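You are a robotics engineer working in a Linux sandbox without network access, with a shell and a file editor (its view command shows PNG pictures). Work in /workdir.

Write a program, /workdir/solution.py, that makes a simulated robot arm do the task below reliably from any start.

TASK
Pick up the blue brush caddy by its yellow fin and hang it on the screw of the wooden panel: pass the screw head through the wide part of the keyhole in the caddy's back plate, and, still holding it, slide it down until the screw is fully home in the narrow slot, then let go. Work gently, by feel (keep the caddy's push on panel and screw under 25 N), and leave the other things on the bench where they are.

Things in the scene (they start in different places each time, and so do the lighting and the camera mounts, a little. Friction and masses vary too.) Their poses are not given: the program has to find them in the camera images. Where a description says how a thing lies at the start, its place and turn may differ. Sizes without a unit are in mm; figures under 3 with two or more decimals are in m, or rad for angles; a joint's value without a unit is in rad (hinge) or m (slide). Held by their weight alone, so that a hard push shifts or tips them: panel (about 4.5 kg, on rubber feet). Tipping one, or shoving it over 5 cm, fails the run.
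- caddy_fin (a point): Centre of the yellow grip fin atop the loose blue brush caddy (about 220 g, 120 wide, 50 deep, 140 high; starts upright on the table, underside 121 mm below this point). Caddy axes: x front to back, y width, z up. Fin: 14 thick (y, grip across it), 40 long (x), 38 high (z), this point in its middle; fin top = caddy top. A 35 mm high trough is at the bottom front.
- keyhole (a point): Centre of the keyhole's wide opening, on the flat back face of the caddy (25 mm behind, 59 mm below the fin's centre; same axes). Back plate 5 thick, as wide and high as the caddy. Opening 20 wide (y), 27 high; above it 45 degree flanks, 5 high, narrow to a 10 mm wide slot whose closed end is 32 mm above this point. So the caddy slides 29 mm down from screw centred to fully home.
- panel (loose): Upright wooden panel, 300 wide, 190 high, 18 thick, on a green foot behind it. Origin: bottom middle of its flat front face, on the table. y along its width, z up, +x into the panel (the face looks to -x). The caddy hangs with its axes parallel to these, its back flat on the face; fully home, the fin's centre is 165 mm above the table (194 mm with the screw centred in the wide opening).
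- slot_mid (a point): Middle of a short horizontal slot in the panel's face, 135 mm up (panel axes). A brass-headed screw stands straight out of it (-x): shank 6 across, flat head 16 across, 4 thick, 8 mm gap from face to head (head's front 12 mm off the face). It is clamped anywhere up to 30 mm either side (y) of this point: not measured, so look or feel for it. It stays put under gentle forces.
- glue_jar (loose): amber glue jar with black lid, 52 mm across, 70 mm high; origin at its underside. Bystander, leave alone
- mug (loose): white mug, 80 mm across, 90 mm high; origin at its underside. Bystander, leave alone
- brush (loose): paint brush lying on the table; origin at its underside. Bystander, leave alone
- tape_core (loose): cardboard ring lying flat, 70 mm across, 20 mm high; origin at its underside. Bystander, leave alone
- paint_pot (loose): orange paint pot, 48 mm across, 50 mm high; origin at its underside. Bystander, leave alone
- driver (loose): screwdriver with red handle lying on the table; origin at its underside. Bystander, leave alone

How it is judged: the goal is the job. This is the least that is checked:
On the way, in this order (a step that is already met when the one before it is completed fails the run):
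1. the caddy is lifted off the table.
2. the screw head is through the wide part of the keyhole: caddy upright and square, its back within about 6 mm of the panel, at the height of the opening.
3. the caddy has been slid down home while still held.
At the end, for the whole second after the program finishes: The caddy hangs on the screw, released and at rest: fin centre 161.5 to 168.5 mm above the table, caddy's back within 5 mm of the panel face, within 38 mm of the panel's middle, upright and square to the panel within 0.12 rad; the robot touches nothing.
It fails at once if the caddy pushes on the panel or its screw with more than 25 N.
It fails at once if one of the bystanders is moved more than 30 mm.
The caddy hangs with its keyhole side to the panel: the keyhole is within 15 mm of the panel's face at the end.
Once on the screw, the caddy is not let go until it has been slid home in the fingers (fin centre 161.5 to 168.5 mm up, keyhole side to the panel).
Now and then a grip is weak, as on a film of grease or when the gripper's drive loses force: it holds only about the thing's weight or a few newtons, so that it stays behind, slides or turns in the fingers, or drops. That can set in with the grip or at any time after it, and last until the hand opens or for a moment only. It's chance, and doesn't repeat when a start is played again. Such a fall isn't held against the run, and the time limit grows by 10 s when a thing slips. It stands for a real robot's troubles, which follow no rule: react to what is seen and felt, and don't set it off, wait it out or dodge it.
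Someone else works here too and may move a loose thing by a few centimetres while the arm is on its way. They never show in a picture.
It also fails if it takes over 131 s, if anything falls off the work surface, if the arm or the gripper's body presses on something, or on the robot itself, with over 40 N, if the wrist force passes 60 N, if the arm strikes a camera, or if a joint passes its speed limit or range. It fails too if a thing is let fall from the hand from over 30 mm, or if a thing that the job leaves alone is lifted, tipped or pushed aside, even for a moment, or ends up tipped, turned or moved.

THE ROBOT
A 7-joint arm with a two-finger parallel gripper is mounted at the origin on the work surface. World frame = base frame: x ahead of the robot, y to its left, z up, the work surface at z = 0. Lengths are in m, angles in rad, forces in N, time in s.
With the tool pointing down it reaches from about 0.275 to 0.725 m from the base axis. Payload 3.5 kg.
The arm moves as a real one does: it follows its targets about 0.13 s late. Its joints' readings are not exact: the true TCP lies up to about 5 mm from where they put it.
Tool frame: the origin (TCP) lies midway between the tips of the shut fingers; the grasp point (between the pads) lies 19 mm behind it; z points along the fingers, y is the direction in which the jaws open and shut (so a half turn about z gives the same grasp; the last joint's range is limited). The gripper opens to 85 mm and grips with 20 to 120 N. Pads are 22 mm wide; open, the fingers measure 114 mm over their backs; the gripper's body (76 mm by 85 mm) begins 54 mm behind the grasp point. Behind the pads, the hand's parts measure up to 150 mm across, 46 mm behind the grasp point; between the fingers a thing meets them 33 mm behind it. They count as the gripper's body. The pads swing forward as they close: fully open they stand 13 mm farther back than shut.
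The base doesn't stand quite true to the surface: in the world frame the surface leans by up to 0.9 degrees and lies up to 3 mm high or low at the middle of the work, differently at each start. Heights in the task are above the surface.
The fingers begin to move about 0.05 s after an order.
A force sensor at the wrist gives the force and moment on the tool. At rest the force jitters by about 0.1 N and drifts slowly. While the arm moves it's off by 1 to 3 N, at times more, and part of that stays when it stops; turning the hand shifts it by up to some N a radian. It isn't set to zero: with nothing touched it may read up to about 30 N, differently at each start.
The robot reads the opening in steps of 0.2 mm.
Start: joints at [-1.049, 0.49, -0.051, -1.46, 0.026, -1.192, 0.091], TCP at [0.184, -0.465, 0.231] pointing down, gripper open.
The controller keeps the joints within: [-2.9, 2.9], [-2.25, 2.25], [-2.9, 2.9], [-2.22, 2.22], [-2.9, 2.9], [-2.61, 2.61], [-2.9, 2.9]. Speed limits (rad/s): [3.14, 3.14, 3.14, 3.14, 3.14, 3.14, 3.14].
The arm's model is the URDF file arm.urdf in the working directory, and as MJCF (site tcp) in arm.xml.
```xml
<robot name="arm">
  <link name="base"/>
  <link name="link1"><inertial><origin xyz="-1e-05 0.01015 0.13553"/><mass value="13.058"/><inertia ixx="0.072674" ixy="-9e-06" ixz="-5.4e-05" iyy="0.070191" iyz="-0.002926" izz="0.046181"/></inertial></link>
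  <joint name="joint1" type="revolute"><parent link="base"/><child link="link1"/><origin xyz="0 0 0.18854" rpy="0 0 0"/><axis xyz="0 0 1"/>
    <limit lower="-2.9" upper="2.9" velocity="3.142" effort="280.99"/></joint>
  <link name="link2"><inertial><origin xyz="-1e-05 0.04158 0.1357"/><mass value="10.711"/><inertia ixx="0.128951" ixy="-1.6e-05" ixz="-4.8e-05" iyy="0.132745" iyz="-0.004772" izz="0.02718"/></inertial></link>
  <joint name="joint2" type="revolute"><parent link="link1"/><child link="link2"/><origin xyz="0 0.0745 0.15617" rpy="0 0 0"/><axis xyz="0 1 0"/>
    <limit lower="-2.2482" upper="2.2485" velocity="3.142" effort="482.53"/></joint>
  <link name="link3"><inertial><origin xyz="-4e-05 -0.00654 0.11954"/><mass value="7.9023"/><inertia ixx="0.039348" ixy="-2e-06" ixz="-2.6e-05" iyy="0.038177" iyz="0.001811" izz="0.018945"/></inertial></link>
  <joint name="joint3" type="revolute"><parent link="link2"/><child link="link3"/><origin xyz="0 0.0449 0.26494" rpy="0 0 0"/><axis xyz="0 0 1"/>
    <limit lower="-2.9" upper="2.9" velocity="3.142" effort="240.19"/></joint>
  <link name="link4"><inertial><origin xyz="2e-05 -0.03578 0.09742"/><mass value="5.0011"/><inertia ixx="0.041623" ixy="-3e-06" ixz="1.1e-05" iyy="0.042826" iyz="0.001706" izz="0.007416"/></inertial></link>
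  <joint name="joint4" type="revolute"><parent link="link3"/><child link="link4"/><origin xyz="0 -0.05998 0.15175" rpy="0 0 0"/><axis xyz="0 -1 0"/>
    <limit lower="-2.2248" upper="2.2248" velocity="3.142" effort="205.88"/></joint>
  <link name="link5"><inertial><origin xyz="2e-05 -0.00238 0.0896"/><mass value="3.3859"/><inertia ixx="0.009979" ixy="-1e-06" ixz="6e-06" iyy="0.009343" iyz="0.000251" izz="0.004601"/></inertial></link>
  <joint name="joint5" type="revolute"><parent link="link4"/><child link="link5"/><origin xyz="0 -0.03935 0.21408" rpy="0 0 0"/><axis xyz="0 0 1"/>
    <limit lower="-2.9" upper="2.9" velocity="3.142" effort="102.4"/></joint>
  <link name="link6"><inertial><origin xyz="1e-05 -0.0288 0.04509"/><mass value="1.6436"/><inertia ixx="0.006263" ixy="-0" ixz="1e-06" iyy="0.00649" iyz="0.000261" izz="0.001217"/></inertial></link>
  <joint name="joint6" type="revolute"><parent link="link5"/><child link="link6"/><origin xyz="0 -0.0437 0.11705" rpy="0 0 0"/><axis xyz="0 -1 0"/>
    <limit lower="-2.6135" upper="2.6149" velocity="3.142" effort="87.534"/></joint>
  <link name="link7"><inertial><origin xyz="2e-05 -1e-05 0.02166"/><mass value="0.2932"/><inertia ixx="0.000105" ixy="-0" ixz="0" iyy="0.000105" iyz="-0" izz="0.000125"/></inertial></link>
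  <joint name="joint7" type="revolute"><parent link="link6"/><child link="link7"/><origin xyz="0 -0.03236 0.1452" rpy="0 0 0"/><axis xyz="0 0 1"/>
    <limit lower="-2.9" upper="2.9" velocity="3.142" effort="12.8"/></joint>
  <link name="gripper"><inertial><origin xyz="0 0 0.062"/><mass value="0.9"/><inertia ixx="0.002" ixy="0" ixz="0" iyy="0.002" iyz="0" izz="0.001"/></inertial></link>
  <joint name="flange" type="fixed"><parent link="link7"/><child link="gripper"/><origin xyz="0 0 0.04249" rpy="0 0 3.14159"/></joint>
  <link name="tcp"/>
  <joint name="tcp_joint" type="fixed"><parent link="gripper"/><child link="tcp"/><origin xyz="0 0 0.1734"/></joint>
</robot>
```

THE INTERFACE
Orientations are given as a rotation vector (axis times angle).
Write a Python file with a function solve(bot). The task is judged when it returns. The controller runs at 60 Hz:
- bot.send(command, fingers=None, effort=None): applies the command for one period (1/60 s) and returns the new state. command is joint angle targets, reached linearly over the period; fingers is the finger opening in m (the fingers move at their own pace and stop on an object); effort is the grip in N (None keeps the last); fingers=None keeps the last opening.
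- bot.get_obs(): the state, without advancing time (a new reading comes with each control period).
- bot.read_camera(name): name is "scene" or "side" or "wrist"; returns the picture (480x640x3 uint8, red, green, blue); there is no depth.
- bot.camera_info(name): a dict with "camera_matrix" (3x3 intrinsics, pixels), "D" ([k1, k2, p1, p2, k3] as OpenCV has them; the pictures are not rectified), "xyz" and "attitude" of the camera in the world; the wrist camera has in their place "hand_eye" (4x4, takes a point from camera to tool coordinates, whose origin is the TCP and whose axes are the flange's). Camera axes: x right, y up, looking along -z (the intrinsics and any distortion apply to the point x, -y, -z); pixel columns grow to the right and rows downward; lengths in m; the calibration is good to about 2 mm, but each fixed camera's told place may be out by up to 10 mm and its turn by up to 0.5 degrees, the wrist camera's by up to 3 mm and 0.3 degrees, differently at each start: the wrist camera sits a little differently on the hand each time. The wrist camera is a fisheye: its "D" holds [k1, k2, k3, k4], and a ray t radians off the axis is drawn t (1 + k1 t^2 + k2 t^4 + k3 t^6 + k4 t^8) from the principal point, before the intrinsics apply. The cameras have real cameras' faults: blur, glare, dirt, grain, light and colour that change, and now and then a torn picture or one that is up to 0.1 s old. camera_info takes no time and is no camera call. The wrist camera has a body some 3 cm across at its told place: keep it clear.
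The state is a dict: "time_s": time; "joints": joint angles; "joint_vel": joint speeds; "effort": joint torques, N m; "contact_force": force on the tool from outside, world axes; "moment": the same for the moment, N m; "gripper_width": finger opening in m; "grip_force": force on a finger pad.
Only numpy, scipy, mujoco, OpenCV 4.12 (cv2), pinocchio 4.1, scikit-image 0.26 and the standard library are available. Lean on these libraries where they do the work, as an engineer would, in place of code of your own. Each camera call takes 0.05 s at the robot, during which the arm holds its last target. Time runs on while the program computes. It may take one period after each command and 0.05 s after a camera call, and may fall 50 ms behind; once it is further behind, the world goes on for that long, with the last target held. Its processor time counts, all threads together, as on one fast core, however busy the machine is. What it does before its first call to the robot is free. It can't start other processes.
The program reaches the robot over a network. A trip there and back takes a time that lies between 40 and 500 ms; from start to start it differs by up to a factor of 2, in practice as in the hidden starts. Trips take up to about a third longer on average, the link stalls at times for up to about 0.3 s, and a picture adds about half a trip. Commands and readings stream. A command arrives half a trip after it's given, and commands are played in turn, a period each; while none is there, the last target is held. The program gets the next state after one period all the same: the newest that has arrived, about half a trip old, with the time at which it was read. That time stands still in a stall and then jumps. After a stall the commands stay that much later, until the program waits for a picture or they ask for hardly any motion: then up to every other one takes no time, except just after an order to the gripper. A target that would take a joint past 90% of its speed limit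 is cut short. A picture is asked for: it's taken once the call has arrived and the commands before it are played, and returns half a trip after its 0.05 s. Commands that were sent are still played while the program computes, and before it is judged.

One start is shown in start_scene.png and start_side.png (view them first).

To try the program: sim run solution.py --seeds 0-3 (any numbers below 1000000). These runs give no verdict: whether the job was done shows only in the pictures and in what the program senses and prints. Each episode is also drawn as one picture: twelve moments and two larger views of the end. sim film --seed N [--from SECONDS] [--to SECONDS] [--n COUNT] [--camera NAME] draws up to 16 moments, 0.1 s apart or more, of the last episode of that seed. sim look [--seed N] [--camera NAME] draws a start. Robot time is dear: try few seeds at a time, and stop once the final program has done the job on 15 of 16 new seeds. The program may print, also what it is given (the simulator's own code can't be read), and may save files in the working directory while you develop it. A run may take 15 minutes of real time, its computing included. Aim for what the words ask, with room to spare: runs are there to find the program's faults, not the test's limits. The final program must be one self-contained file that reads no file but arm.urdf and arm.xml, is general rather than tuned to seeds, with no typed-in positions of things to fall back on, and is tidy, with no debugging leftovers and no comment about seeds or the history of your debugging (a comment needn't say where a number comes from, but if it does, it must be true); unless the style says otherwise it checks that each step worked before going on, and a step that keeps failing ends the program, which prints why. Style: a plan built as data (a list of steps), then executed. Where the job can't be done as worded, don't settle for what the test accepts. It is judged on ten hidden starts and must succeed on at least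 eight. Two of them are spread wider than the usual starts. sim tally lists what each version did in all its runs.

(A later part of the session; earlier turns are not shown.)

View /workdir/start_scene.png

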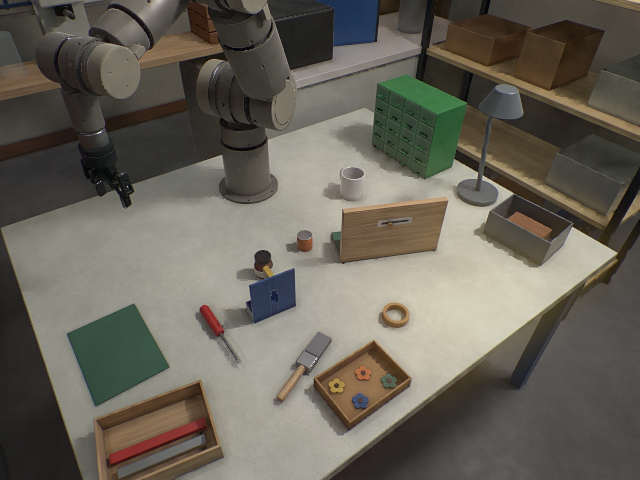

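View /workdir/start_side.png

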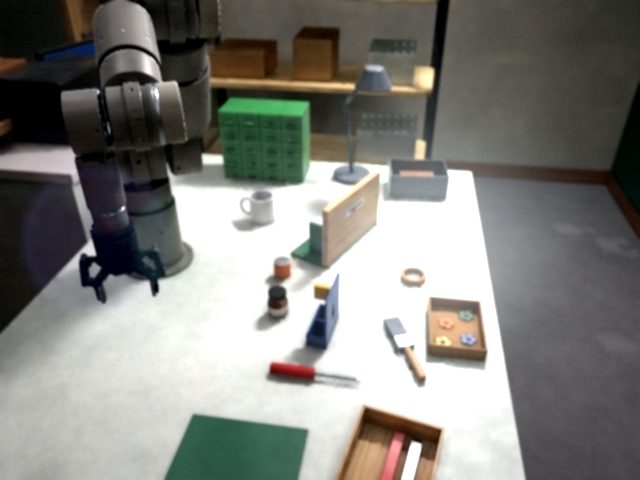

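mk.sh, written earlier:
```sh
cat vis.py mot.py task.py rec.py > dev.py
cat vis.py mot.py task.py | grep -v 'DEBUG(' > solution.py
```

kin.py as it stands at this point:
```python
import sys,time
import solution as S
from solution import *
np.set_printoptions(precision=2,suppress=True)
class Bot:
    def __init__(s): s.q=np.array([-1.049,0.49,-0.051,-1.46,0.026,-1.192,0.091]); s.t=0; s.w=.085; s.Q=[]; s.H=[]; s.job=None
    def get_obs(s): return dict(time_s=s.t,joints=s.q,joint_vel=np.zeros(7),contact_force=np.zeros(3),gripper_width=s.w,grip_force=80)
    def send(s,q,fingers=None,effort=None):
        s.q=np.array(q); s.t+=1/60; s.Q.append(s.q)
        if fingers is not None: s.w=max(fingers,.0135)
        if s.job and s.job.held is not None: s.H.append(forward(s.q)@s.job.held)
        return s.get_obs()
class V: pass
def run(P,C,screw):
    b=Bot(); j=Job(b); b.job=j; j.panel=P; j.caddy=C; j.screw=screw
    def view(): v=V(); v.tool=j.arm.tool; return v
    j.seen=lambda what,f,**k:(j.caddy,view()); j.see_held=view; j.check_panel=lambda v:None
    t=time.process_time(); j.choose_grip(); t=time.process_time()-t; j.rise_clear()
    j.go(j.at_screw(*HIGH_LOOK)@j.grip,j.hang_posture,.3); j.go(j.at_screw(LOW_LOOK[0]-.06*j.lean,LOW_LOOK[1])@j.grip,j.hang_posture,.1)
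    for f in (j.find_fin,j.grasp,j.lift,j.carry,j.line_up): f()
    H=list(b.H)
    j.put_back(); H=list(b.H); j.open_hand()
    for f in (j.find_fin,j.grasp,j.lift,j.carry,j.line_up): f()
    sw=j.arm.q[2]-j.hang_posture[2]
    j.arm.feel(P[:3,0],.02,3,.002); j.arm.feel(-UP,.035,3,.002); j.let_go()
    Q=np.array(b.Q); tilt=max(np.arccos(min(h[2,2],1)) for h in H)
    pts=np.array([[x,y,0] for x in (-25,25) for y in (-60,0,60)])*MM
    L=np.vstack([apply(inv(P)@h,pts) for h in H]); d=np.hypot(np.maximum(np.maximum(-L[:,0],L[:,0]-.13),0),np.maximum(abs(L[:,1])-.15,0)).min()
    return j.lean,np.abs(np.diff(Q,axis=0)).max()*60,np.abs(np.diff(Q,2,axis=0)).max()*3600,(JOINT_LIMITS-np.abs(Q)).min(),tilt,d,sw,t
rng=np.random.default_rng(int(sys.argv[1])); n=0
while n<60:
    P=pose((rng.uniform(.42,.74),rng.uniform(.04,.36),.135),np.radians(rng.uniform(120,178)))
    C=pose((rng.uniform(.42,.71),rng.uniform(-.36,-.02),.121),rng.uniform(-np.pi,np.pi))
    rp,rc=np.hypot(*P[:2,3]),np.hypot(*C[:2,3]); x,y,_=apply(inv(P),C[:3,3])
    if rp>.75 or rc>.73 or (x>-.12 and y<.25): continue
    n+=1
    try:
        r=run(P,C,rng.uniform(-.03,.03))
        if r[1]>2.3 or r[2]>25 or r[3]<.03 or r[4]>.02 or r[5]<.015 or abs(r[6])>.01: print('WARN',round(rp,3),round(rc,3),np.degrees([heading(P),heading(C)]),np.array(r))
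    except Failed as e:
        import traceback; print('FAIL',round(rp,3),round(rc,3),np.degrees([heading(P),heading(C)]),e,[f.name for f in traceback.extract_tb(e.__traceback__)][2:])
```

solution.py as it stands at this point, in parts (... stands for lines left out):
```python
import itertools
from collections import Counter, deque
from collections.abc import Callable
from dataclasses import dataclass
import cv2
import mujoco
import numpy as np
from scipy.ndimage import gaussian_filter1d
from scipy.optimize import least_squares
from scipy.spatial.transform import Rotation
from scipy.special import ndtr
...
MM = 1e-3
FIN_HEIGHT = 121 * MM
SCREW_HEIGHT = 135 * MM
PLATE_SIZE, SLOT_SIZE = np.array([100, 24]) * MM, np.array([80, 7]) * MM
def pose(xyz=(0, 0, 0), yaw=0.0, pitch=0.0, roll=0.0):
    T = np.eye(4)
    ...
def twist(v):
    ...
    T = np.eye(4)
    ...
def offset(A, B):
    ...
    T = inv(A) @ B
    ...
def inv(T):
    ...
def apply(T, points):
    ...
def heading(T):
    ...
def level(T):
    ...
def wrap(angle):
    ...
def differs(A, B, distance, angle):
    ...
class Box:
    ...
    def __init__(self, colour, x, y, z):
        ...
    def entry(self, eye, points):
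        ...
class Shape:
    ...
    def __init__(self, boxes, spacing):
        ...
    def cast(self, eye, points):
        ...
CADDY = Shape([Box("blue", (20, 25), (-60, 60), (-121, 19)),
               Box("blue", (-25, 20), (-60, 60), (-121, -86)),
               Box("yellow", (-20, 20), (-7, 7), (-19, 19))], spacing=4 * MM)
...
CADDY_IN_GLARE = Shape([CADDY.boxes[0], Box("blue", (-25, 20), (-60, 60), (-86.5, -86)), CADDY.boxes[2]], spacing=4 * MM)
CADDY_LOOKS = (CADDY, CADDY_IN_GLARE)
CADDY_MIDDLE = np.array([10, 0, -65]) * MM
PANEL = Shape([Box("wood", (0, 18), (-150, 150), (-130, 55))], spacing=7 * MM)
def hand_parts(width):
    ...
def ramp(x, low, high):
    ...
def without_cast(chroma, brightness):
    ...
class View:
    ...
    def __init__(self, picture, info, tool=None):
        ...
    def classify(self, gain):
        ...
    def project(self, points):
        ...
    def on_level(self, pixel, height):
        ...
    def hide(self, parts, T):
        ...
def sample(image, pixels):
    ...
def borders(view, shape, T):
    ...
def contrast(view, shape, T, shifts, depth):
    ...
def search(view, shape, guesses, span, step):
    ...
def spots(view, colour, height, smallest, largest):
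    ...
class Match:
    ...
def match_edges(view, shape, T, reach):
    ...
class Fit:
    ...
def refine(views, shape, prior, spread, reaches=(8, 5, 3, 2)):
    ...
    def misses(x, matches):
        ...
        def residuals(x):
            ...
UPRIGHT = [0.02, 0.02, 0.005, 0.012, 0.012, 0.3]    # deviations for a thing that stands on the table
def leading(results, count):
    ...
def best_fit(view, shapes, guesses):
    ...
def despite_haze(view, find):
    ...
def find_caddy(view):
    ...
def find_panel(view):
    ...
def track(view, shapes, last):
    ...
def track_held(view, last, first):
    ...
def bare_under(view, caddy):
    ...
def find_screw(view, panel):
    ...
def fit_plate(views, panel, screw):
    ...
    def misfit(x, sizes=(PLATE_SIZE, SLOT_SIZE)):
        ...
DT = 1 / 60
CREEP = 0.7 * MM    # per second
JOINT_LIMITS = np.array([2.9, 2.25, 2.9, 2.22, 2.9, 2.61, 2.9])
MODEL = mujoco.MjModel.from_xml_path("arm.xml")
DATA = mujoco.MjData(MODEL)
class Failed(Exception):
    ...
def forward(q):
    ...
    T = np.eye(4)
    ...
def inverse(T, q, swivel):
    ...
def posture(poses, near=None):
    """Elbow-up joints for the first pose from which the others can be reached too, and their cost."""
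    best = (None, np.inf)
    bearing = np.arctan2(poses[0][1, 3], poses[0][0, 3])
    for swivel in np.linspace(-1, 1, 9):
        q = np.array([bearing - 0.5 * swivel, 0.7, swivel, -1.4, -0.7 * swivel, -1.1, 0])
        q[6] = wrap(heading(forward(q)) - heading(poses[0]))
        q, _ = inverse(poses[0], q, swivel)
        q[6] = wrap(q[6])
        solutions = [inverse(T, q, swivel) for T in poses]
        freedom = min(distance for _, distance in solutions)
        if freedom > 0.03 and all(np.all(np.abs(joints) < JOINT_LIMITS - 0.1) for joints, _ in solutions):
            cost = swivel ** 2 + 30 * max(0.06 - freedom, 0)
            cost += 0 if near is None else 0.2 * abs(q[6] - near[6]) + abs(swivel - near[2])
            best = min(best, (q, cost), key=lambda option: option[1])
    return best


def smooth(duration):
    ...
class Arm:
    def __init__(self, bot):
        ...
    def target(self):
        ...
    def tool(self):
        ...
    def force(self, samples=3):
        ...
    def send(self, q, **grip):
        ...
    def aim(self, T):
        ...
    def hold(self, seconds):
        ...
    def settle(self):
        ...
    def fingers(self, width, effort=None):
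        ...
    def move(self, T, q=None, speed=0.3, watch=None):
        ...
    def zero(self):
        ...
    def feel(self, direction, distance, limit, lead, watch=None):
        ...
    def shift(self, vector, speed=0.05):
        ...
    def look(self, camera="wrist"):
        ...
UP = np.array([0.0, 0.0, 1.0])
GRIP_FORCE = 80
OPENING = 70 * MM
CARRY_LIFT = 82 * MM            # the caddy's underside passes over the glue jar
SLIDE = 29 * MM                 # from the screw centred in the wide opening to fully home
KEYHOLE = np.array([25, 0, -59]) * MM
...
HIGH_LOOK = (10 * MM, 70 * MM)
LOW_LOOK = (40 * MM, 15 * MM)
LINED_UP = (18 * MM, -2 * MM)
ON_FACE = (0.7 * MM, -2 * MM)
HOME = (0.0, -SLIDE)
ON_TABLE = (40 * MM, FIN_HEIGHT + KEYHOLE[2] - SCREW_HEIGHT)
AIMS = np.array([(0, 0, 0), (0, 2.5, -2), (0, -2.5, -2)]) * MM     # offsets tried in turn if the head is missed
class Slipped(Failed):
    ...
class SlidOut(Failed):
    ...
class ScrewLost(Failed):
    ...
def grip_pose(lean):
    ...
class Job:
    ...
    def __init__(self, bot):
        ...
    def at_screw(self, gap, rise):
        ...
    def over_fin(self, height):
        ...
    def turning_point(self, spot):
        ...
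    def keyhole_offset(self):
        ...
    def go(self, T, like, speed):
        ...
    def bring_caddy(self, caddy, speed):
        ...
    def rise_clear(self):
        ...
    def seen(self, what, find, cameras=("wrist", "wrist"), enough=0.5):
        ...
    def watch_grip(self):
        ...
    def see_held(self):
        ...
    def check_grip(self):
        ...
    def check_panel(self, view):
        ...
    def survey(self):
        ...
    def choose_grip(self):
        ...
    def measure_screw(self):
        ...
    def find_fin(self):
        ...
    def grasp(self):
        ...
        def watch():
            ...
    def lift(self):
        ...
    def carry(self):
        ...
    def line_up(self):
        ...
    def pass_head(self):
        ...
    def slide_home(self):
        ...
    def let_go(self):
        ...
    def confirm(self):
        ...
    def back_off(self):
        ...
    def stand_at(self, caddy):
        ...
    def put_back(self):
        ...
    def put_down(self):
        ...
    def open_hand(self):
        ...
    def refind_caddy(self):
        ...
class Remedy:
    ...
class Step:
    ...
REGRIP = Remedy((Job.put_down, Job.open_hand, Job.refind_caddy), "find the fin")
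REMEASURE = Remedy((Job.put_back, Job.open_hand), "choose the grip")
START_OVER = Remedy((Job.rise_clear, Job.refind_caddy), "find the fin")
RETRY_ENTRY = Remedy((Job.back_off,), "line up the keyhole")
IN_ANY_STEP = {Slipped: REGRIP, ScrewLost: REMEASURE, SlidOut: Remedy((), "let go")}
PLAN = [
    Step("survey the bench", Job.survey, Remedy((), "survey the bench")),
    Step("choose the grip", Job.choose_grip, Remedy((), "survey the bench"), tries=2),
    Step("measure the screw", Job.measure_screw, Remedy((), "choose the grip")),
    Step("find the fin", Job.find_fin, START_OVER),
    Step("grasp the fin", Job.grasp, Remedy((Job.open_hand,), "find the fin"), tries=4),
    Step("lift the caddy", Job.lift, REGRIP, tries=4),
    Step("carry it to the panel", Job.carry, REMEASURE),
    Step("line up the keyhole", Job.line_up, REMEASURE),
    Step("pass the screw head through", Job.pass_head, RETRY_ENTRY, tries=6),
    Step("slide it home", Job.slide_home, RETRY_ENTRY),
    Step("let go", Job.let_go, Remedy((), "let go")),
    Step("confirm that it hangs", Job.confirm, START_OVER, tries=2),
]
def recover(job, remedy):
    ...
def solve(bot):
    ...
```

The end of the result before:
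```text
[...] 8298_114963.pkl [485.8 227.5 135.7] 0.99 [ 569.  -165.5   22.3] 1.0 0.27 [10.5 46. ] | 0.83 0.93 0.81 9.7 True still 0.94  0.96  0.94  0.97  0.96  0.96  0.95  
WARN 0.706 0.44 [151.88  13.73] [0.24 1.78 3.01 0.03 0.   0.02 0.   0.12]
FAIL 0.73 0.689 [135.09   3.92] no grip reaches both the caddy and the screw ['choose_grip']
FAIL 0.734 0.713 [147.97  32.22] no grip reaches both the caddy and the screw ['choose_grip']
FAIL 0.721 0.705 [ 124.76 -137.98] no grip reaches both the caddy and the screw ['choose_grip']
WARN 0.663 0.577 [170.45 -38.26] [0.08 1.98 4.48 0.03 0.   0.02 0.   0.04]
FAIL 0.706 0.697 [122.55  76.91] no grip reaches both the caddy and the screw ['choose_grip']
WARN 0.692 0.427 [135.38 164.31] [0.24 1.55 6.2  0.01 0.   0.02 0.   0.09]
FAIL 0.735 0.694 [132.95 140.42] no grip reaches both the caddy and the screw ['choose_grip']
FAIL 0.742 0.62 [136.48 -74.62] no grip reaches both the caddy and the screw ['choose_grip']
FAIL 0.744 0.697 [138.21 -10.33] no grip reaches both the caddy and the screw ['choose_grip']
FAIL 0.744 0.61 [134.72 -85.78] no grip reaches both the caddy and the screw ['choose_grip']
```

```bash
cd /workdir; sed -i 's/np.linspace(-1, 1, 9)/np.linspace(-1.5, 1.5, 13)/' mot.py; sh mk.sh; sed -i 's/^    return j.lean,/    if abs(j.hang_posture[2])>1.1: print("  wide",j.lean,j.hang_posture)\n    return j.lean,/' kin.py;  for i in 1 2 3; do OMP_NUM_THREADS=1 python kin.py $i > k$i.txt & done; wait; cat k?.txt; cat solution.py; awk 'length>120' solution.py | wc -l
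```

```text
WARN 0.706 0.44 [151.88  13.73] [0.24 1.78 3.01 0.03 0.   0.02 0.   0.16]
  wide 0.08 [-0.06  0.93  1.25 -0.77 -0.99 -1.81  1.46]
WARN 0.73 0.689 [135.09   3.92] [ 0.08  2.5  87.43  0.03  0.    0.02  0.    0.19]
FAIL 0.734 0.713 [147.97  32.22] no grip reaches both the caddy and the screw ['choose_grip']
  wide 0.24 [ 0.16  1.39 -1.5   0.2   1.3  -1.7   1.29]
WARN 0.663 0.577 [170.45 -38.26] [0.08 1.98 4.48 0.03 0.   0.02 0.   0.05]
  wide 0.08 [ 0.18  0.96  1.25 -0.7  -1.02 -1.87  1.85]
WARN 0.692 0.427 [135.38 164.31] [0.24 1.55 6.2  0.01 0.   0.02 0.   0.1 ]
  wide 0.24 [ 0.26  1.39 -1.5   0.2   1.31 -1.69  1.25]
FAIL 0.742 0.62 [136.48 -74.62] no grip reaches both the caddy and the screw ['choose_grip']
  wide 0.16 [ 0.1   1.38 -1.25  0.15  1.15 -1.71  0.95]
  wide 0.24 [ 0.36  1.41 -1.25  0.2   1.05 -1.73  1.3 ]
import itertools
from collections import Counter, deque
from collections.abc import Callable
from dataclasses import dataclass

import cv2
import mujoco
import numpy as np
from scipy.ndimage import gaussian_filter1d
from scipy.optimize import least_squares
from scipy.spatial.transform import Rotation
from scipy.special import ndtr

cv2.setNumThreads(1)
MM = 1e-3
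FIN_HEIGHT = 121 * MM
SCREW_HEIGHT = 135 * MM
PLATE_SIZE, SLOT_SIZE = np.array([100, 24]) * MM, np.array([80, 7]) * MM


# ---------------------------------------------------------------- geometry

def pose(xyz=(0, 0, 0), yaw=0.0, pitch=0.0, roll=0.0):
    T = np.eye(4)
    T[:3, :3] = Rotation.from_euler("ZYX", [yaw, pitch, roll]).as_matrix()
    T[:3, 3] = xyz
    return T


def twist(v):
    """Small displacement (translation, rotation vector) as a transform."""
    T = np.eye(4)
    T[:3, :3] = cv2.Rodrigues(np.asarray(v[3:], float))[0]
    T[:3, 3] = v[:3]
    return T


def offset(A, B):
    """Translation and rotation vector of B in the frame A."""
    T = inv(A) @ B
    return np.r_[T[:3, 3], cv2.Rodrigues(T[:3, :3])[0].ravel()]


def inv(T):
    return np.linalg.inv(T)


def apply(T, points):
    return points @ T[:3, :3].T + T[:3, 3]


def heading(T):
    return np.arctan2(T[1, 0], T[0, 0])


def level(T):
    return pose(T[:3, 3], heading(T))


def wrap(angle):
    return (angle + np.pi) % (2 * np.pi) - np.pi


def differs(A, B, distance, angle):
    change = offset(A, B)
    return np.linalg.norm(change[:3]) > distance or np.linalg.norm(change[3:]) > angle


class Box:
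    """A coloured, axis-aligned part of a thing; limits are given in mm."""

    def __init__(self, colour, x, y, z):
        self.colour = colour
        self.low, self.high = np.array([x, y, z], float).T * MM
        self.corners = np.array(list(itertools.product(*zip(self.low, self.high))))
        self.edges = [(a, b) for a, b in itertools.combinations(self.corners, 2)
                      if np.count_nonzero(a != b) == 1]

    def entry(self, eye, points):
        """Where each ray eye -> point enters the box (1 = at the point, inf = misses)."""
        ray = points - eye
        ray[ray == 0] = 1e-12
        a, b = (self.low - eye) / ray, (self.high - eye) / ray
        near, far = np.minimum(a, b).max(1), np.maximum(a, b).min(1)
        return np.where((near <= far) & (near > 0), near, np.inf)


class Shape:
    """A thing made of boxes, with points sampled along their edges."""

    def __init__(self, boxes, spacing):
        self.boxes, self.parts = boxes, [box.corners for box in boxes]
        points, tangents, owners = [], [], []
        for index, box in enumerate(boxes):
            for a, b in box.edges:
                length = np.linalg.norm(b - a)
                count = max(int(length / spacing), 2)
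                for s in (np.arange(count) + 0.5) / count if length > 10 * MM else []:
                    points.append(a + s * (b - a))
                    tangents.append((b - a) / length)
                    owners.append(index)
        self.points, self.tangents = np.array(points), np.array(tangents)
        self.box_colours = np.array([box.colour for box in boxes])
        self.colours = self.box_colours[owners]

    def cast(self, eye, points):
        """Colour and relative depth of the first box met on the way to each point."""
        depth = np.array([box.entry(eye, points) for box in self.boxes])
        first = depth.min(0)
        return np.where(np.isfinite(first), self.box_colours[depth.argmin(0)], ""), first


# The caddy's frame is at the fin's centre, the panel's on its face at the middle of the slot.
CADDY = Shape([Box("blue", (20, 25), (-60, 60), (-121, 19)),
               Box("blue", (-25, 20), (-60, 60), (-121, -86)),
               Box("yellow", (-20, 20), (-7, 7), (-19, 19))], spacing=4 * MM)
# Seen from the hand that holds it, the trough's front wall often mirrors the table; its rim is then the outline.
CADDY_IN_GLARE = Shape([CADDY.boxes[0], Box("blue", (-25, 20), (-60, 60), (-86.5, -86)), CADDY.boxes[2]], spacing=4 * MM)
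CADDY_LOOKS = (CADDY, CADDY_IN_GLARE)
CADDY_MIDDLE = np.array([10, 0, -65]) * MM
PANEL = Shape([Box("wood", (0, 18), (-150, 150), (-130, 55))], spacing=7 * MM)


def hand_parts(width):
    """Corners of the convex parts of the gripper that the wrist camera sees, in the tool frame."""
    half = width / MM / 2
    tip = -13 * (width / 0.085) ** 2
    pad = [(half + 1, tip), (half + 8, tip), (half + 1, tip - 45), (half + 14, tip - 45)]
    links = [(max(half - 10, 2), tip - 45), (half + 20, tip - 45), (60 + 0.35 * half, -92 + 0.7 * half),
             (60, -105), (2, -105)]
    outlines = (pad, links) if width > 20 * MM else (links,)      # shut on the fin, the pads hide no border
    parts = [[(x, side * y, z) for x in (-11, 11) for y, z in outline] for outline in outlines for side in (-1, 1)]
    return [np.array(part) * MM for part in parts] + [Box("hand", (-27, 27), (-42, 42), (-135, -97)).corners]


# ---------------------------------------------------------------- vision

def ramp(x, low, high):
    return np.clip((x - low) / (high - low), 0, 1)


def without_cast(chroma, brightness):
    """The two colour channels less the local tint that glare and lamps lay on the bright, near-grey table."""
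    small = chroma[::8, ::8]
    weight = ((np.abs(small).sum(2) < 0.04) & (brightness[::8, ::8] > 2.6)).astype(np.float32)
    cast = cv2.GaussianBlur(small * weight[..., None], (0, 0), 4) / (cv2.GaussianBlur(weight, (0, 0), 4)[..., None] + 0.02)
    return cv2.split(chroma - cv2.resize(cast, chroma.shape[1::-1]))


class View:
    """A white-balanced picture with its camera model and a map of what is known to be hidden."""

    def __init__(self, picture, info, tool=None):
        self.K, self.D = np.array(info["camera_matrix"], float), np.array(info["D"], float)
        self.fisheye = "hand_eye" in info
        if self.fisheye:
            camera = tool @ np.array(info["hand_eye"])
        else:
            camera = twist(np.r_[info["xyz"], info["attitude"]])
        self.camera = camera @ np.diag([1.0, -1, -1, 1])
        self.to_camera, self.eye, self.tool = inv(self.camera), self.camera[:3, 3], tool
        self.clear = np.zeros(picture.shape[:2], np.uint8)
        self.clear[5:-5, 5:-5] = 1

        rgb = cv2.GaussianBlur(cv2.medianBlur(np.ascontiguousarray(picture), 3).astype(np.float32), (0, 0), 0.6)
        pixels = rgb[::8, ::8].reshape(-1, 3)
        pixels = pixels[pixels.sum(1) >= np.median(pixels.sum(1))]
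        tint = np.ptp(pixels, axis=1) / (pixels.sum(1) + 1)
        self.rgb = rgb / np.maximum(np.median(pixels[tint <= np.median(tint)], axis=0), 1)
        r, g, b = cv2.split(self.rgb)
        total = r + g + b + 0.15
        self.red, self.gold = without_cast(np.dstack([r - g, g - b]) / total[..., None], total)
        self.classify(1.0)

    def classify(self, gain):
        """How much each pixel looks like each colour, with the picture's saturation multiplied by `gain`."""
        red, gold = gain * self.red, gain * self.gold
        self.share = {"blue": ramp(-gold, 0.01, 0.06),
                      "yellow": ramp(gold, 0.07, 0.16) * ramp(gold - red, 0.0, 0.05) * ramp(red, -0.08, -0.03),
                      "wood": ramp(red + gold, 0.02, 0.08) * ramp(red, -0.02, 0.01)}

    def project(self, points):
        x, y, z = apply(self.to_camera, points).T
        if self.fisheye:
            radius = np.hypot(x, y) + 1e-12
            angle = np.minimum(np.arctan2(radius, z), 1.6)
            gain = angle * np.polyval(np.r_[self.D[::-1], 1], angle ** 2) / radius
            u, v = x * gain, y * gain
        else:
            k1, k2, p1, p2, k3 = self.D
            x, y = x / z, y / z
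            r2 = x * x + y * y
            gain = np.polyval([k3, k2, k1, 1], r2)
            u = x * gain + 2 * p1 * x * y + p2 * (r2 + 2 * x * x)
            v = y * gain + 2 * p2 * x * y + p1 * (r2 + 2 * y * y)
        return np.c_[u * self.K[0, 0] + self.K[0, 2], v * self.K[1, 1] + self.K[1, 2]]

    def on_level(self, pixel, height):
        """The point at the given height that is seen at a pixel."""
        undistort = cv2.fisheye.undistortPoints if self.fisheye else cv2.undistortPoints
        ray = self.camera[:3, :3] @ np.r_[undistort(np.array([[pixel]], float), self.K, self.D).ravel(), 1]
        return self.eye + ray * (height - self.eye[2]) / ray[2]

    def hide(self, parts, T):
        """Mark what lies behind convex parts, given by their corners in the frame T, as hidden."""
        for corners in parts:
            outline = (corners[:, None] + corners[None]).reshape(-1, 3) / 2
            hull = cv2.convexHull(self.project(apply(T, outline)).astype(np.int32))
            cv2.fillConvexPoly(self.clear, hull, 0)
            cv2.polylines(self.clear, [hull], True, 0, 5)


def sample(image, pixels):
    """Bilinear samples of an image at a 2-D array of pixel positions; zero outside it."""
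    return cv2.remap(image, pixels.astype(np.float32), None, cv2.INTER_LINEAR)


def borders(view, shape, T):
    """The shape's edge points at which the view shows a change of colour, with their outward directions."""
    eye = apply(inv(T), view.eye)
    across = np.cross(shape.points - eye, shape.tangents)
    across /= np.linalg.norm(across, axis=1, keepdims=True) + 1e-12
    left, right = (shape.cast(eye, shape.points + side * across)[0] == shape.colours for side in (0.3 * MM, -0.3 * MM))
    keep = (left != right) & (shape.cast(eye, shape.points)[1] > 0.995)
    return keep, (across * np.where(left, -1, 1)[:, None])[keep]


def contrast(view, shape, T, shifts, depth):
    """How well the colours just inside and outside the outline fit, for each shift of the pose."""
    keep, outward = borders(view, shape, T)
    stride = max(np.count_nonzero(keep) // 60, 1)
    points, colours, outward = shape.points[keep][::stride], shape.colours[keep][::stride], outward[::stride]
    inside, outside = (view.project((apply(T, points + side * depth * outward) + shifts[:, None]).reshape(-1, 3))
                       .reshape(len(shifts), -1, 2) for side in (-1, 1))
    seen = sample(view.clear, inside) * sample(view.clear, outside)
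    score = np.zeros(len(shifts))
    for colour in set(colours):
        own = colours == colour
        step = sample(view.share[colour], inside[:, own]) - sample(view.share[colour], outside[:, own])
        score += (step * seen[:, own]).sum(1) * (1 if colour == shape.boxes[0].colour else 2)
    return score / (seen.sum(1) + 0.3 * len(points) + 1)


def search(view, shape, guesses, span, step):
    """Try each guess on a horizontal grid around it; returns its best score and pose there."""
    ticks = np.arange(-span, span + step / 2, step)
    shifts = np.array([(x, y, 0) for x in ticks for y in ticks])
    results = []
    for T in guesses:
        score = contrast(view, shape, T, shifts, 0.7 * step)
        results.append((score.max(), pose(shifts[score.argmax()]) @ T))
    return results


def spots(view, colour, height, smallest, largest):
    """Places within the arm's reach, at the given height, of the patches of a colour with a plausible area."""
    mask = cv2.morphologyEx((view.share[colour] * view.clear > 0.5).astype(np.uint8), cv2.MORPH_OPEN, np.ones((2, 2)))
    _, _, stats, centres = cv2.connectedComponentsWithStats(mask)
    found = []
    for size, centre in sorted(zip(stats[1:, 4], centres[1:]), key=lambda blob: -blob[0])[:30]:
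        spot = view.on_level(centre, height)
        area = size * (np.linalg.norm(spot - view.eye) / view.K[0, 0]) ** 2
        if 0.25 < np.hypot(*spot[:2]) < 0.85 and smallest < area < largest:
            found.append(spot)
    return found[:4]


@dataclass
class Match:
    points: np.ndarray      # on the shape
    found: np.ndarray       # pixels
    normals: np.ndarray     # outward, in the picture
    credit: np.ndarray      # less for a border without the right colours
    sought: int


def match_edges(view, shape, T, reach):
    """Pair the shape's visible colour borders with the borders found within `reach` pixels of them."""
    keep, outward = borders(view, shape, T)
    seen = sample(view.clear, view.project(apply(T, shape.points))[None])[0] > 0
    keep, outward = keep & seen, outward[seen[keep]]
    if not keep.any():
        return Match(np.zeros((0, 3)), np.zeros((0, 2)), np.zeros((0, 2)), np.zeros(0), 0)
    points, colours = shape.points[keep], shape.colours[keep]
    pixels = view.project(apply(T, points))
    along = view.project(apply(T, points + MM * shape.tangents[keep])) - pixels
    along /= np.linalg.norm(along, axis=1, keepdims=True) + 1e-12
    normals = along[:, ::-1] * [1, -1]
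    normals *= np.sign(np.sum(normals * (view.project(apply(T, points + MM * outward)) - pixels), axis=1))[:, None]

    step, pad = 0.5, 6
    steps = np.arange(-reach - pad * step, reach + (pad + 0.5) * step, step)
    lines = pixels[:, None] + steps[None, :, None] * normals[:, None]
    strips = [lines + shift * along[:, None] for shift in (-1.5, 0, 1.5)]
    rgb = np.mean([sample(view.rgb, strip) for strip in strips], axis=0)
    beyond = shape.cast(apply(inv(T), view.eye), points + 0.3 * MM * outward)[0]
    share = np.zeros(lines.shape[:2])
    for colour in set(shape.colours):
        sign = (colours == colour).astype(float) - (beyond == colour)
        share += sign[:, None] * np.mean([sample(view.share[colour], strip) for strip in strips], axis=0)
    slope = np.linalg.norm(gaussian_filter1d(rgb, 1.5, axis=1, order=1), axis=2)
    here, before, after = slope[:, pad:-pad], slope[:, pad - 1:-pad - 1], slope[:, pad + 1:1 - pad]
    drop = share[:, :-2 * pad] - share[:, 2 * pad:]
    sharp = (reach <= 3) & (drop > -0.05) & (here > 0.015)       # glare can bleach a colour but leave its border
    score = np.where((here >= before) & (here > after) & ((drop > 0.15) | sharp), here * np.maximum(drop, 0.15), 0)
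    best = (np.arange(len(points)), score.argmax(1))
    peak = 0.5 * (after[best] - before[best]) / np.maximum(2 * here[best] - before[best] - after[best], 1e-9)
    found = pixels + (steps[pad + best[1]] + step * peak)[:, None] * normals
    good = score[best] > 0.002
< truncated lines 322-774 >
...         view = self.arm.look(camera)
            fit = despite_haze(view, find)
            if fit.support > enough:
                return fit.pose, view
        raise Failed(f"the {what} cannot be made out")

    # ---- watching the grip and the panel

    def watch_grip(self):
        if self.held is not None and self.arm.state["gripper_width"] < 8 * MM:
            self.held = None
            raise (SlidOut if self.engaged else Slipped)("the caddy has left the fingers")

    def see_held(self):
        """Update the caddy's place in the hand; returns the picture, with the caddy marked as hiding the rest."""
        for _ in range(2):
            view = self.arm.look()
            self.watch_grip()
            fit = track_held(view, view.tool @ self.held, view.tool @ self.first_held)
            self.in_doubt = fit.support < 0.45
            if not self.in_doubt:
                self.held = inv(view.tool) @ fit.pose
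                self.sideways.append(self.held[1, 3])
                self.held[1, 3] = np.median(self.sideways)
                break
        if self.in_doubt and not self.engaged:
            raise Slipped("the caddy is not seen where it was held")
        view.hide(CADDY.parts, view.tool @ self.held)
        return view

    def check_grip(self):
        """A slip calls for a fresh grip, unless the caddy has been on the screw and must not be let go."""
        view = self.see_held()
        if not self.engaged:
            if differs(self.first_held, self.held, 4.5 * MM, 0.05):
                raise Slipped("the caddy has moved in the fingers")
            if self.arm.state["grip_force"] < 0.5 * GRIP_FORCE:
                raise Slipped("the grip has lost its force")
        return view

    def check_panel(self, view):
        still = refine([view], PANEL, self.panel, UPRIGHT, (3, 2))
        if still.support < 0.7:
            other = track(view, [PANEL], self.panel)
            if other.support > max(still.support + 0.2, 0.7) and differs(self.panel, level(other.pose), 12 * MM, 0.06):
                self.panel = level(other.pose)
                raise ScrewLost("the panel has been moved")

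    # ---- finding things

    def survey(self):
        cameras = ("scene", "scene", "side", "wrist")
        panel, view = self.seen("panel", find_panel, cameras)
        self.panel, self.screw = level(panel), find_screw(view, panel)[0]
        self.caddy = level(self.seen("caddy", find_caddy, cameras)[0])

    def choose_grip(self):
        """The least lean with which both the caddy and the screw are in easy reach."""
        options = []
        for lean in (0, 0.08, 0.16, 0.24):
            self.grip = grip_pose(lean)
            q, cost = posture([self.at_screw(*station) @ self.grip for station in (HIGH_LOOK, LOW_LOOK, HOME)])
            cost += posture([self.over_fin(0), self.over_fin(CARRY_LIFT)])[1]
            options.append((cost + 5 * lean, lean, q))
            if cost < 0.4:
                break
        cost, self.lean, self.hang_posture = min(options, key=lambda option: option[0])
        self.grip = grip_pose(self.lean)
        if np.isinf(cost):
            raise Failed("no grip reaches both the caddy and the screw")

    def measure_screw(self):
        """Two close pictures with the empty hand, held as it will be when hanging the caddy."""
        self.rise_clear()
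        self.go(self.at_screw(*HIGH_LOOK) @ self.grip, self.hang_posture, speed=0.3)
        panel, high = self.seen("panel", lambda view: track(view, [PANEL], self.panel))
        self.panel = level(panel)
        gap, rise = LOW_LOOK
        self.go(self.at_screw(gap - 60 * MM * self.lean, rise) @ self.grip, self.hang_posture, speed=0.1)
        low = self.arm.look()
        self.check_panel(low)
        panel = level(refine([high, low], PANEL, self.panel, UPRIGHT, (4, 3, 2)).pose)
        for _ in range(2):
            panel, explained = fit_plate([high, low], panel, find_screw(low, panel)[0])
        places, clarity = np.array([find_screw(view, panel) for view in (high, low)]).T
        agreed = (clarity > 0.018) & (np.abs(places - np.median([*places, self.screw])) < 3 * MM)
        if explained < 0.35 or differs(self.panel, panel, 25 * MM, 0.05) or not agreed.any():
            raise Failed("the screw cannot be made out")
        self.panel, self.screw = panel, np.average(places[agreed], weights=clarity[agreed] ** 2)
        self.room_at_panel = bare_under(low, self.at_screw(*ON_TABLE))
        self.misses = 0

    # ---- picking up

    def find_fin(self):
        """Come down over the fin, looking again until it is seen to lie between the fingers."""
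        arm = self.arm
        if differs(arm.target, self.over_fin(0.1), 0.08, 0.5):
            self.rise_clear()
        q = posture([self.over_fin(0), self.over_fin(CARRY_LIFT)], arm.q)[0]
        if q is None:
            raise Failed("the caddy is out of reach")
        height = next(h for h in (0.13, 0.11, CARRY_LIFT) if inverse(self.over_fin(h), q, q[2])[1] > 0.02)
        arm.send(arm.q, fingers=OPENING)
        self.go(self.over_fin(height), q, speed=0.3)
        for _ in range(4):
            aimed = self.caddy
            self.caddy = level(self.seen("caddy", lambda view: track(view, CADDY_LOOKS, aimed))[0])
            if height < 50 * MM and not differs(aimed, self.caddy, 6 * MM, 0.04):
                return
            height = 45 * MM
            self.go(self.over_fin(height), arm.q, speed=0.12)
        raise Failed("the caddy does not stay in one place")

    def grasp(self):
        arm = self.arm
        arm.move(self.over_fin(45 * MM))
        arm.zero()

        def watch():
            if np.linalg.norm(arm.force() - arm.bias) > 8:
                raise Failed("the open fingers met something")

        arm.move(self.over_fin(0), speed=0.04, watch=watch)
        caddy, view = self.seen("caddy", lambda view: track(view, CADDY_LOOKS, self.caddy))
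        if differs(self.caddy, level(caddy), 6 * MM, 0.06):
            self.caddy = level(caddy)
            raise Failed("the caddy was moved")
        width = arm.fingers(0.0, GRIP_FORCE)
        if not 10 * MM < width < 17 * MM:
            raise Failed(f"the fingers shut to {width / MM:.0f} mm, not on the fin")
        self.held = inv(self.grip)
        self.held[:3, 3] = (inv(view.tool) @ caddy)[:3, 3] * [1, 0, 1]
        self.first_held = self.held
        self.carried = self.engaged = False
        if self.far_spot is None or differs(self.caddy, self.at_screw(*ON_TABLE), 0.15, np.inf):
            self.far_spot = self.caddy
        view = self.see_held()
        self.first_held, self.caddy = self.held, view.tool @ self.held

    def lift(self):
        self.arm.move(pose(UP * 12 * MM) @ self.arm.target, speed=0.04, watch=self.watch_grip)
        self.check_grip()

    def carry(self):
        """Turn the caddy while it is well clear of the panel, then bring it before the screw."""
        self.go(pose(UP * CARRY_LIFT) @ self.caddy @ inv(self.held), self.arm.q, speed=0.1)
        if differs(self.caddy, self.at_screw(*ON_TABLE), 40 * MM, 0.15):
            self.bring_caddy(self.turning_point(self.caddy), speed=0.15)
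            self.carried = True
            self.check_panel(self.check_grip())
        self.carried = True
        self.bring_caddy(self.at_screw(*LOW_LOOK), speed=0.15)

    # ---- hanging

    def line_up(self):
        self.check_panel(self.check_grip())
        self.bring_caddy(self.at_screw(*LINED_UP) @ pose(AIMS[self.misses % len(AIMS)]), speed=0.05)
        self.check_panel(self.check_grip())

    def pass_head(self):
        """Feel for the face. A touch 12 mm early is the screw head beside the opening."""
        arm, inward = self.arm, self.panel[:3, 0]
        aim = pose(AIMS[self.misses % len(AIMS)])
        self.bring_caddy(self.at_screw(*LINED_UP) @ aim, speed=0.05)
        arm.zero()
        if (arm.feel(inward, LINED_UP[0] - 3 * MM, 3.0, 2.2 * MM, self.watch_grip)
                or arm.feel(inward, 7 * MM, 2.0, 1.0 * MM, self.watch_grip)):
            arm.shift(-inward * 0.9 * MM)
        for _ in range(3):
            self.see_held()
            gap, rise = self.keyhole_offset()
            pitch = offset(self.panel, arm.tool @ self.held)[4]
            if gap > 7 * MM:
                break
            self.engaged = True
            if rise < -12 * MM or (gap < 3.5 * MM and abs(pitch) < 0.03):
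                return
            self.bring_caddy(self.at_screw(*ON_FACE) @ aim, speed=0.01)     # it gave way in the fingers: square it up
        self.misses += 1
        if self.misses % len(AIMS) == 0 and not self.engaged:
            raise ScrewLost("the head does not find the opening")
        raise Failed(f"the caddy stays {gap / MM:.0f} mm off the face")

    def slide_home(self):
        """Home is where the screw stops the caddy, or, in a weak grip, pushes it up between the fingers."""
        arm, before = self.arm, self.held
        stopped = (arm.feel(-UP, self.keyhole_offset()[1] + SLIDE - 4 * MM, 5.0, 1.6 * MM, self.watch_grip)
                   or arm.feel(-UP, 13 * MM, 4.0, 0.9 * MM, self.watch_grip))
        self.see_held()
        left = self.keyhole_offset()[1] + SLIDE
        if not (-9 * MM < left < 5 * MM and (stopped or offset(before, self.held)[2] > 2.5 * MM)):
            raise Failed(f"the caddy is not felt to be home, {left / MM:.0f} mm above where it should be")
        if stopped:
            arm.shift(UP * 0.6 * MM)

    def let_go(self):
        self.held = None
        if self.arm.fingers(50 * MM) < 40 * MM:
            raise Failed("the fingers did not open")
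        self.arm.shift(UP * 65 * MM, speed=0.08)

    def confirm(self):
        home = self.at_screw(*HOME)
        caddy, _ = self.seen("caddy", lambda view: best_fit(view, CADDY_LOOKS, [home]))
        if differs(home, caddy, 10 * MM, 0.12):
            raise Failed("the caddy does not hang on the screw")

    # ---- recovering

    def back_off(self):
        """Take the caddy off the screw, if it is on it, and away from the face."""
        arm = self.arm
        gap, rise = self.keyhole_offset()
        if gap < LINED_UP[0] - 3 * MM and abs(apply(inv(self.panel), arm.tool[:3, 3])[1]) < 0.1:
            if gap < 8 * MM:
                arm.feel(UP, ON_FACE[1] - rise, 6.0, 2.5 * MM, self.watch_grip)
            if arm.feel(-self.panel[:3, 0], LINED_UP[0] - gap, 8.0, 4 * MM, self.watch_grip):
                raise Failed("the caddy is caught on the screw")

    def stand_at(self, caddy):
        """Stand the held caddy on the table, by feel for as far as its place in the hand is uncertain."""
        arm, spot = self.arm, caddy @ inv(self.held)
        if differs(arm.target, pose(UP * 12 * MM) @ spot, 20 * MM, 0.3):
            self.go(pose(UP * CARRY_LIFT) @ spot, arm.q, speed=0.15)
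        height, lead = (35 * MM, 3 * MM) if self.in_doubt else (4 * MM, 1.5 * MM)
        self.go(pose(UP * height) @ spot, arm.q, speed=0.08)
        arm.zero()
        arm.feel(-UP, height + 5 * MM, 2.5, lead)
        self.caddy = caddy

    def put_back(self):
        """Stand the caddy away from the panel, whose steel plate would mirror it, going the way it came."""
        if self.held is not None:
            self.back_off()
            self.bring_caddy(self.turning_point(self.far_spot), speed=0.15)
            self.stand_at(self.far_spot)

    def put_down(self):
        """Stand the caddy on the nearest place known to be free."""
        if self.held is None:
            return
        if not self.carried:
            self.stand_at(self.caddy)
        elif self.room_at_panel:
            self.back_off()
            self.stand_at(self.at_screw(*ON_TABLE))
        else:
            self.put_back()

    def open_hand(self):
        self.held = None
        self.arm.fingers(OPENING)
        self.arm.shift(UP * max(0.185 - self.arm.target[2, 3], 0.02), speed=0.1)

    def refind_caddy(self):
        caddy, _ = self.seen("upright caddy", find_caddy, ("wrist", "scene", "side"))
        if abs(caddy[2, 3] - FIN_HEIGHT) > 18 * MM or caddy[2, 2] < 0.99:
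            raise Failed("the caddy does not stand on the table")
        self.caddy = level(caddy)


# ---------------------------------------------------------------- the plan

@dataclass(frozen=True)
class Remedy:
    actions: tuple      # done first, in order
    resume: str         # the step with which the plan then goes on


@dataclass(frozen=True)
class Step:
    name: str
    action: Callable    # raises Failed unless it has checked that it worked
    remedy: Remedy
    tries: int = 3


REGRIP = Remedy((Job.put_down, Job.open_hand, Job.refind_caddy), "find the fin")
REMEASURE = Remedy((Job.put_back, Job.open_hand), "choose the grip")
START_OVER = Remedy((Job.rise_clear, Job.refind_caddy), "find the fin")
RETRY_ENTRY = Remedy((Job.back_off,), "line up the keyhole")
IN_ANY_STEP = {Slipped: REGRIP, ScrewLost: REMEASURE, SlidOut: Remedy((), "let go")}

PLAN = [
    Step("survey the bench", Job.survey, Remedy((), "survey the bench")),
    Step("choose the grip", Job.choose_grip, Remedy((), "survey the bench"), tries=2),
    Step("measure the screw", Job.measure_screw, Remedy((), "choose the grip")),
    Step("find the fin", Job.find_fin, START_OVER),
    Step("grasp the fin", Job.grasp, Remedy((Job.open_hand,), "find the fin"), tries=4),
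    Step("lift the caddy", Job.lift, REGRIP, tries=4),
    Step("carry it to the panel", Job.carry, REMEASURE),
    Step("line up the keyhole", Job.line_up, REMEASURE),
    Step("pass the screw head through", Job.pass_head, RETRY_ENTRY, tries=6),
    Step("slide it home", Job.slide_home, RETRY_ENTRY),
    Step("let go", Job.let_go, Remedy((), "let go")),
    Step("confirm that it hangs", Job.confirm, START_OVER, tries=2),
]


def recover(job, remedy):
    """Carry out a remedy; returns the name of the step to go on with."""
    try:
        for action in remedy.actions:
            action(job)
    except (Slipped, SlidOut) as slip:
        print(f"While recovering: {slip}")
        return recover(job, IN_ANY_STEP[type(slip)])
    return remedy.resume


def solve(bot):
    job, failures, index = Job(bot), Counter(), 0
    names = [step.name for step in PLAN]
    while index < len(PLAN):
        step = PLAN[index]
        try:
            step.action(job)
            index += 1
        except Failed as failure:
            failures[step.name] += 1
            print(f"{job.arm.state['time_s']:.1f} s: could not {step.name}: {failure}")
            if failures[step.name] >= step.tries:
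                print(f"Stopping: '{step.name}' failed {step.tries} times.")
                return
            try:
                index = names.index(recover(job, IN_ANY_STEP.get(type(failure), step.remedy)))
            except Failed as obstacle:
                print(f"Stopping: no way to recover, {obstacle}.")
                return
    print(f"{job.arm.state['time_s']:.1f} s: the caddy hangs on the screw.")
5
```

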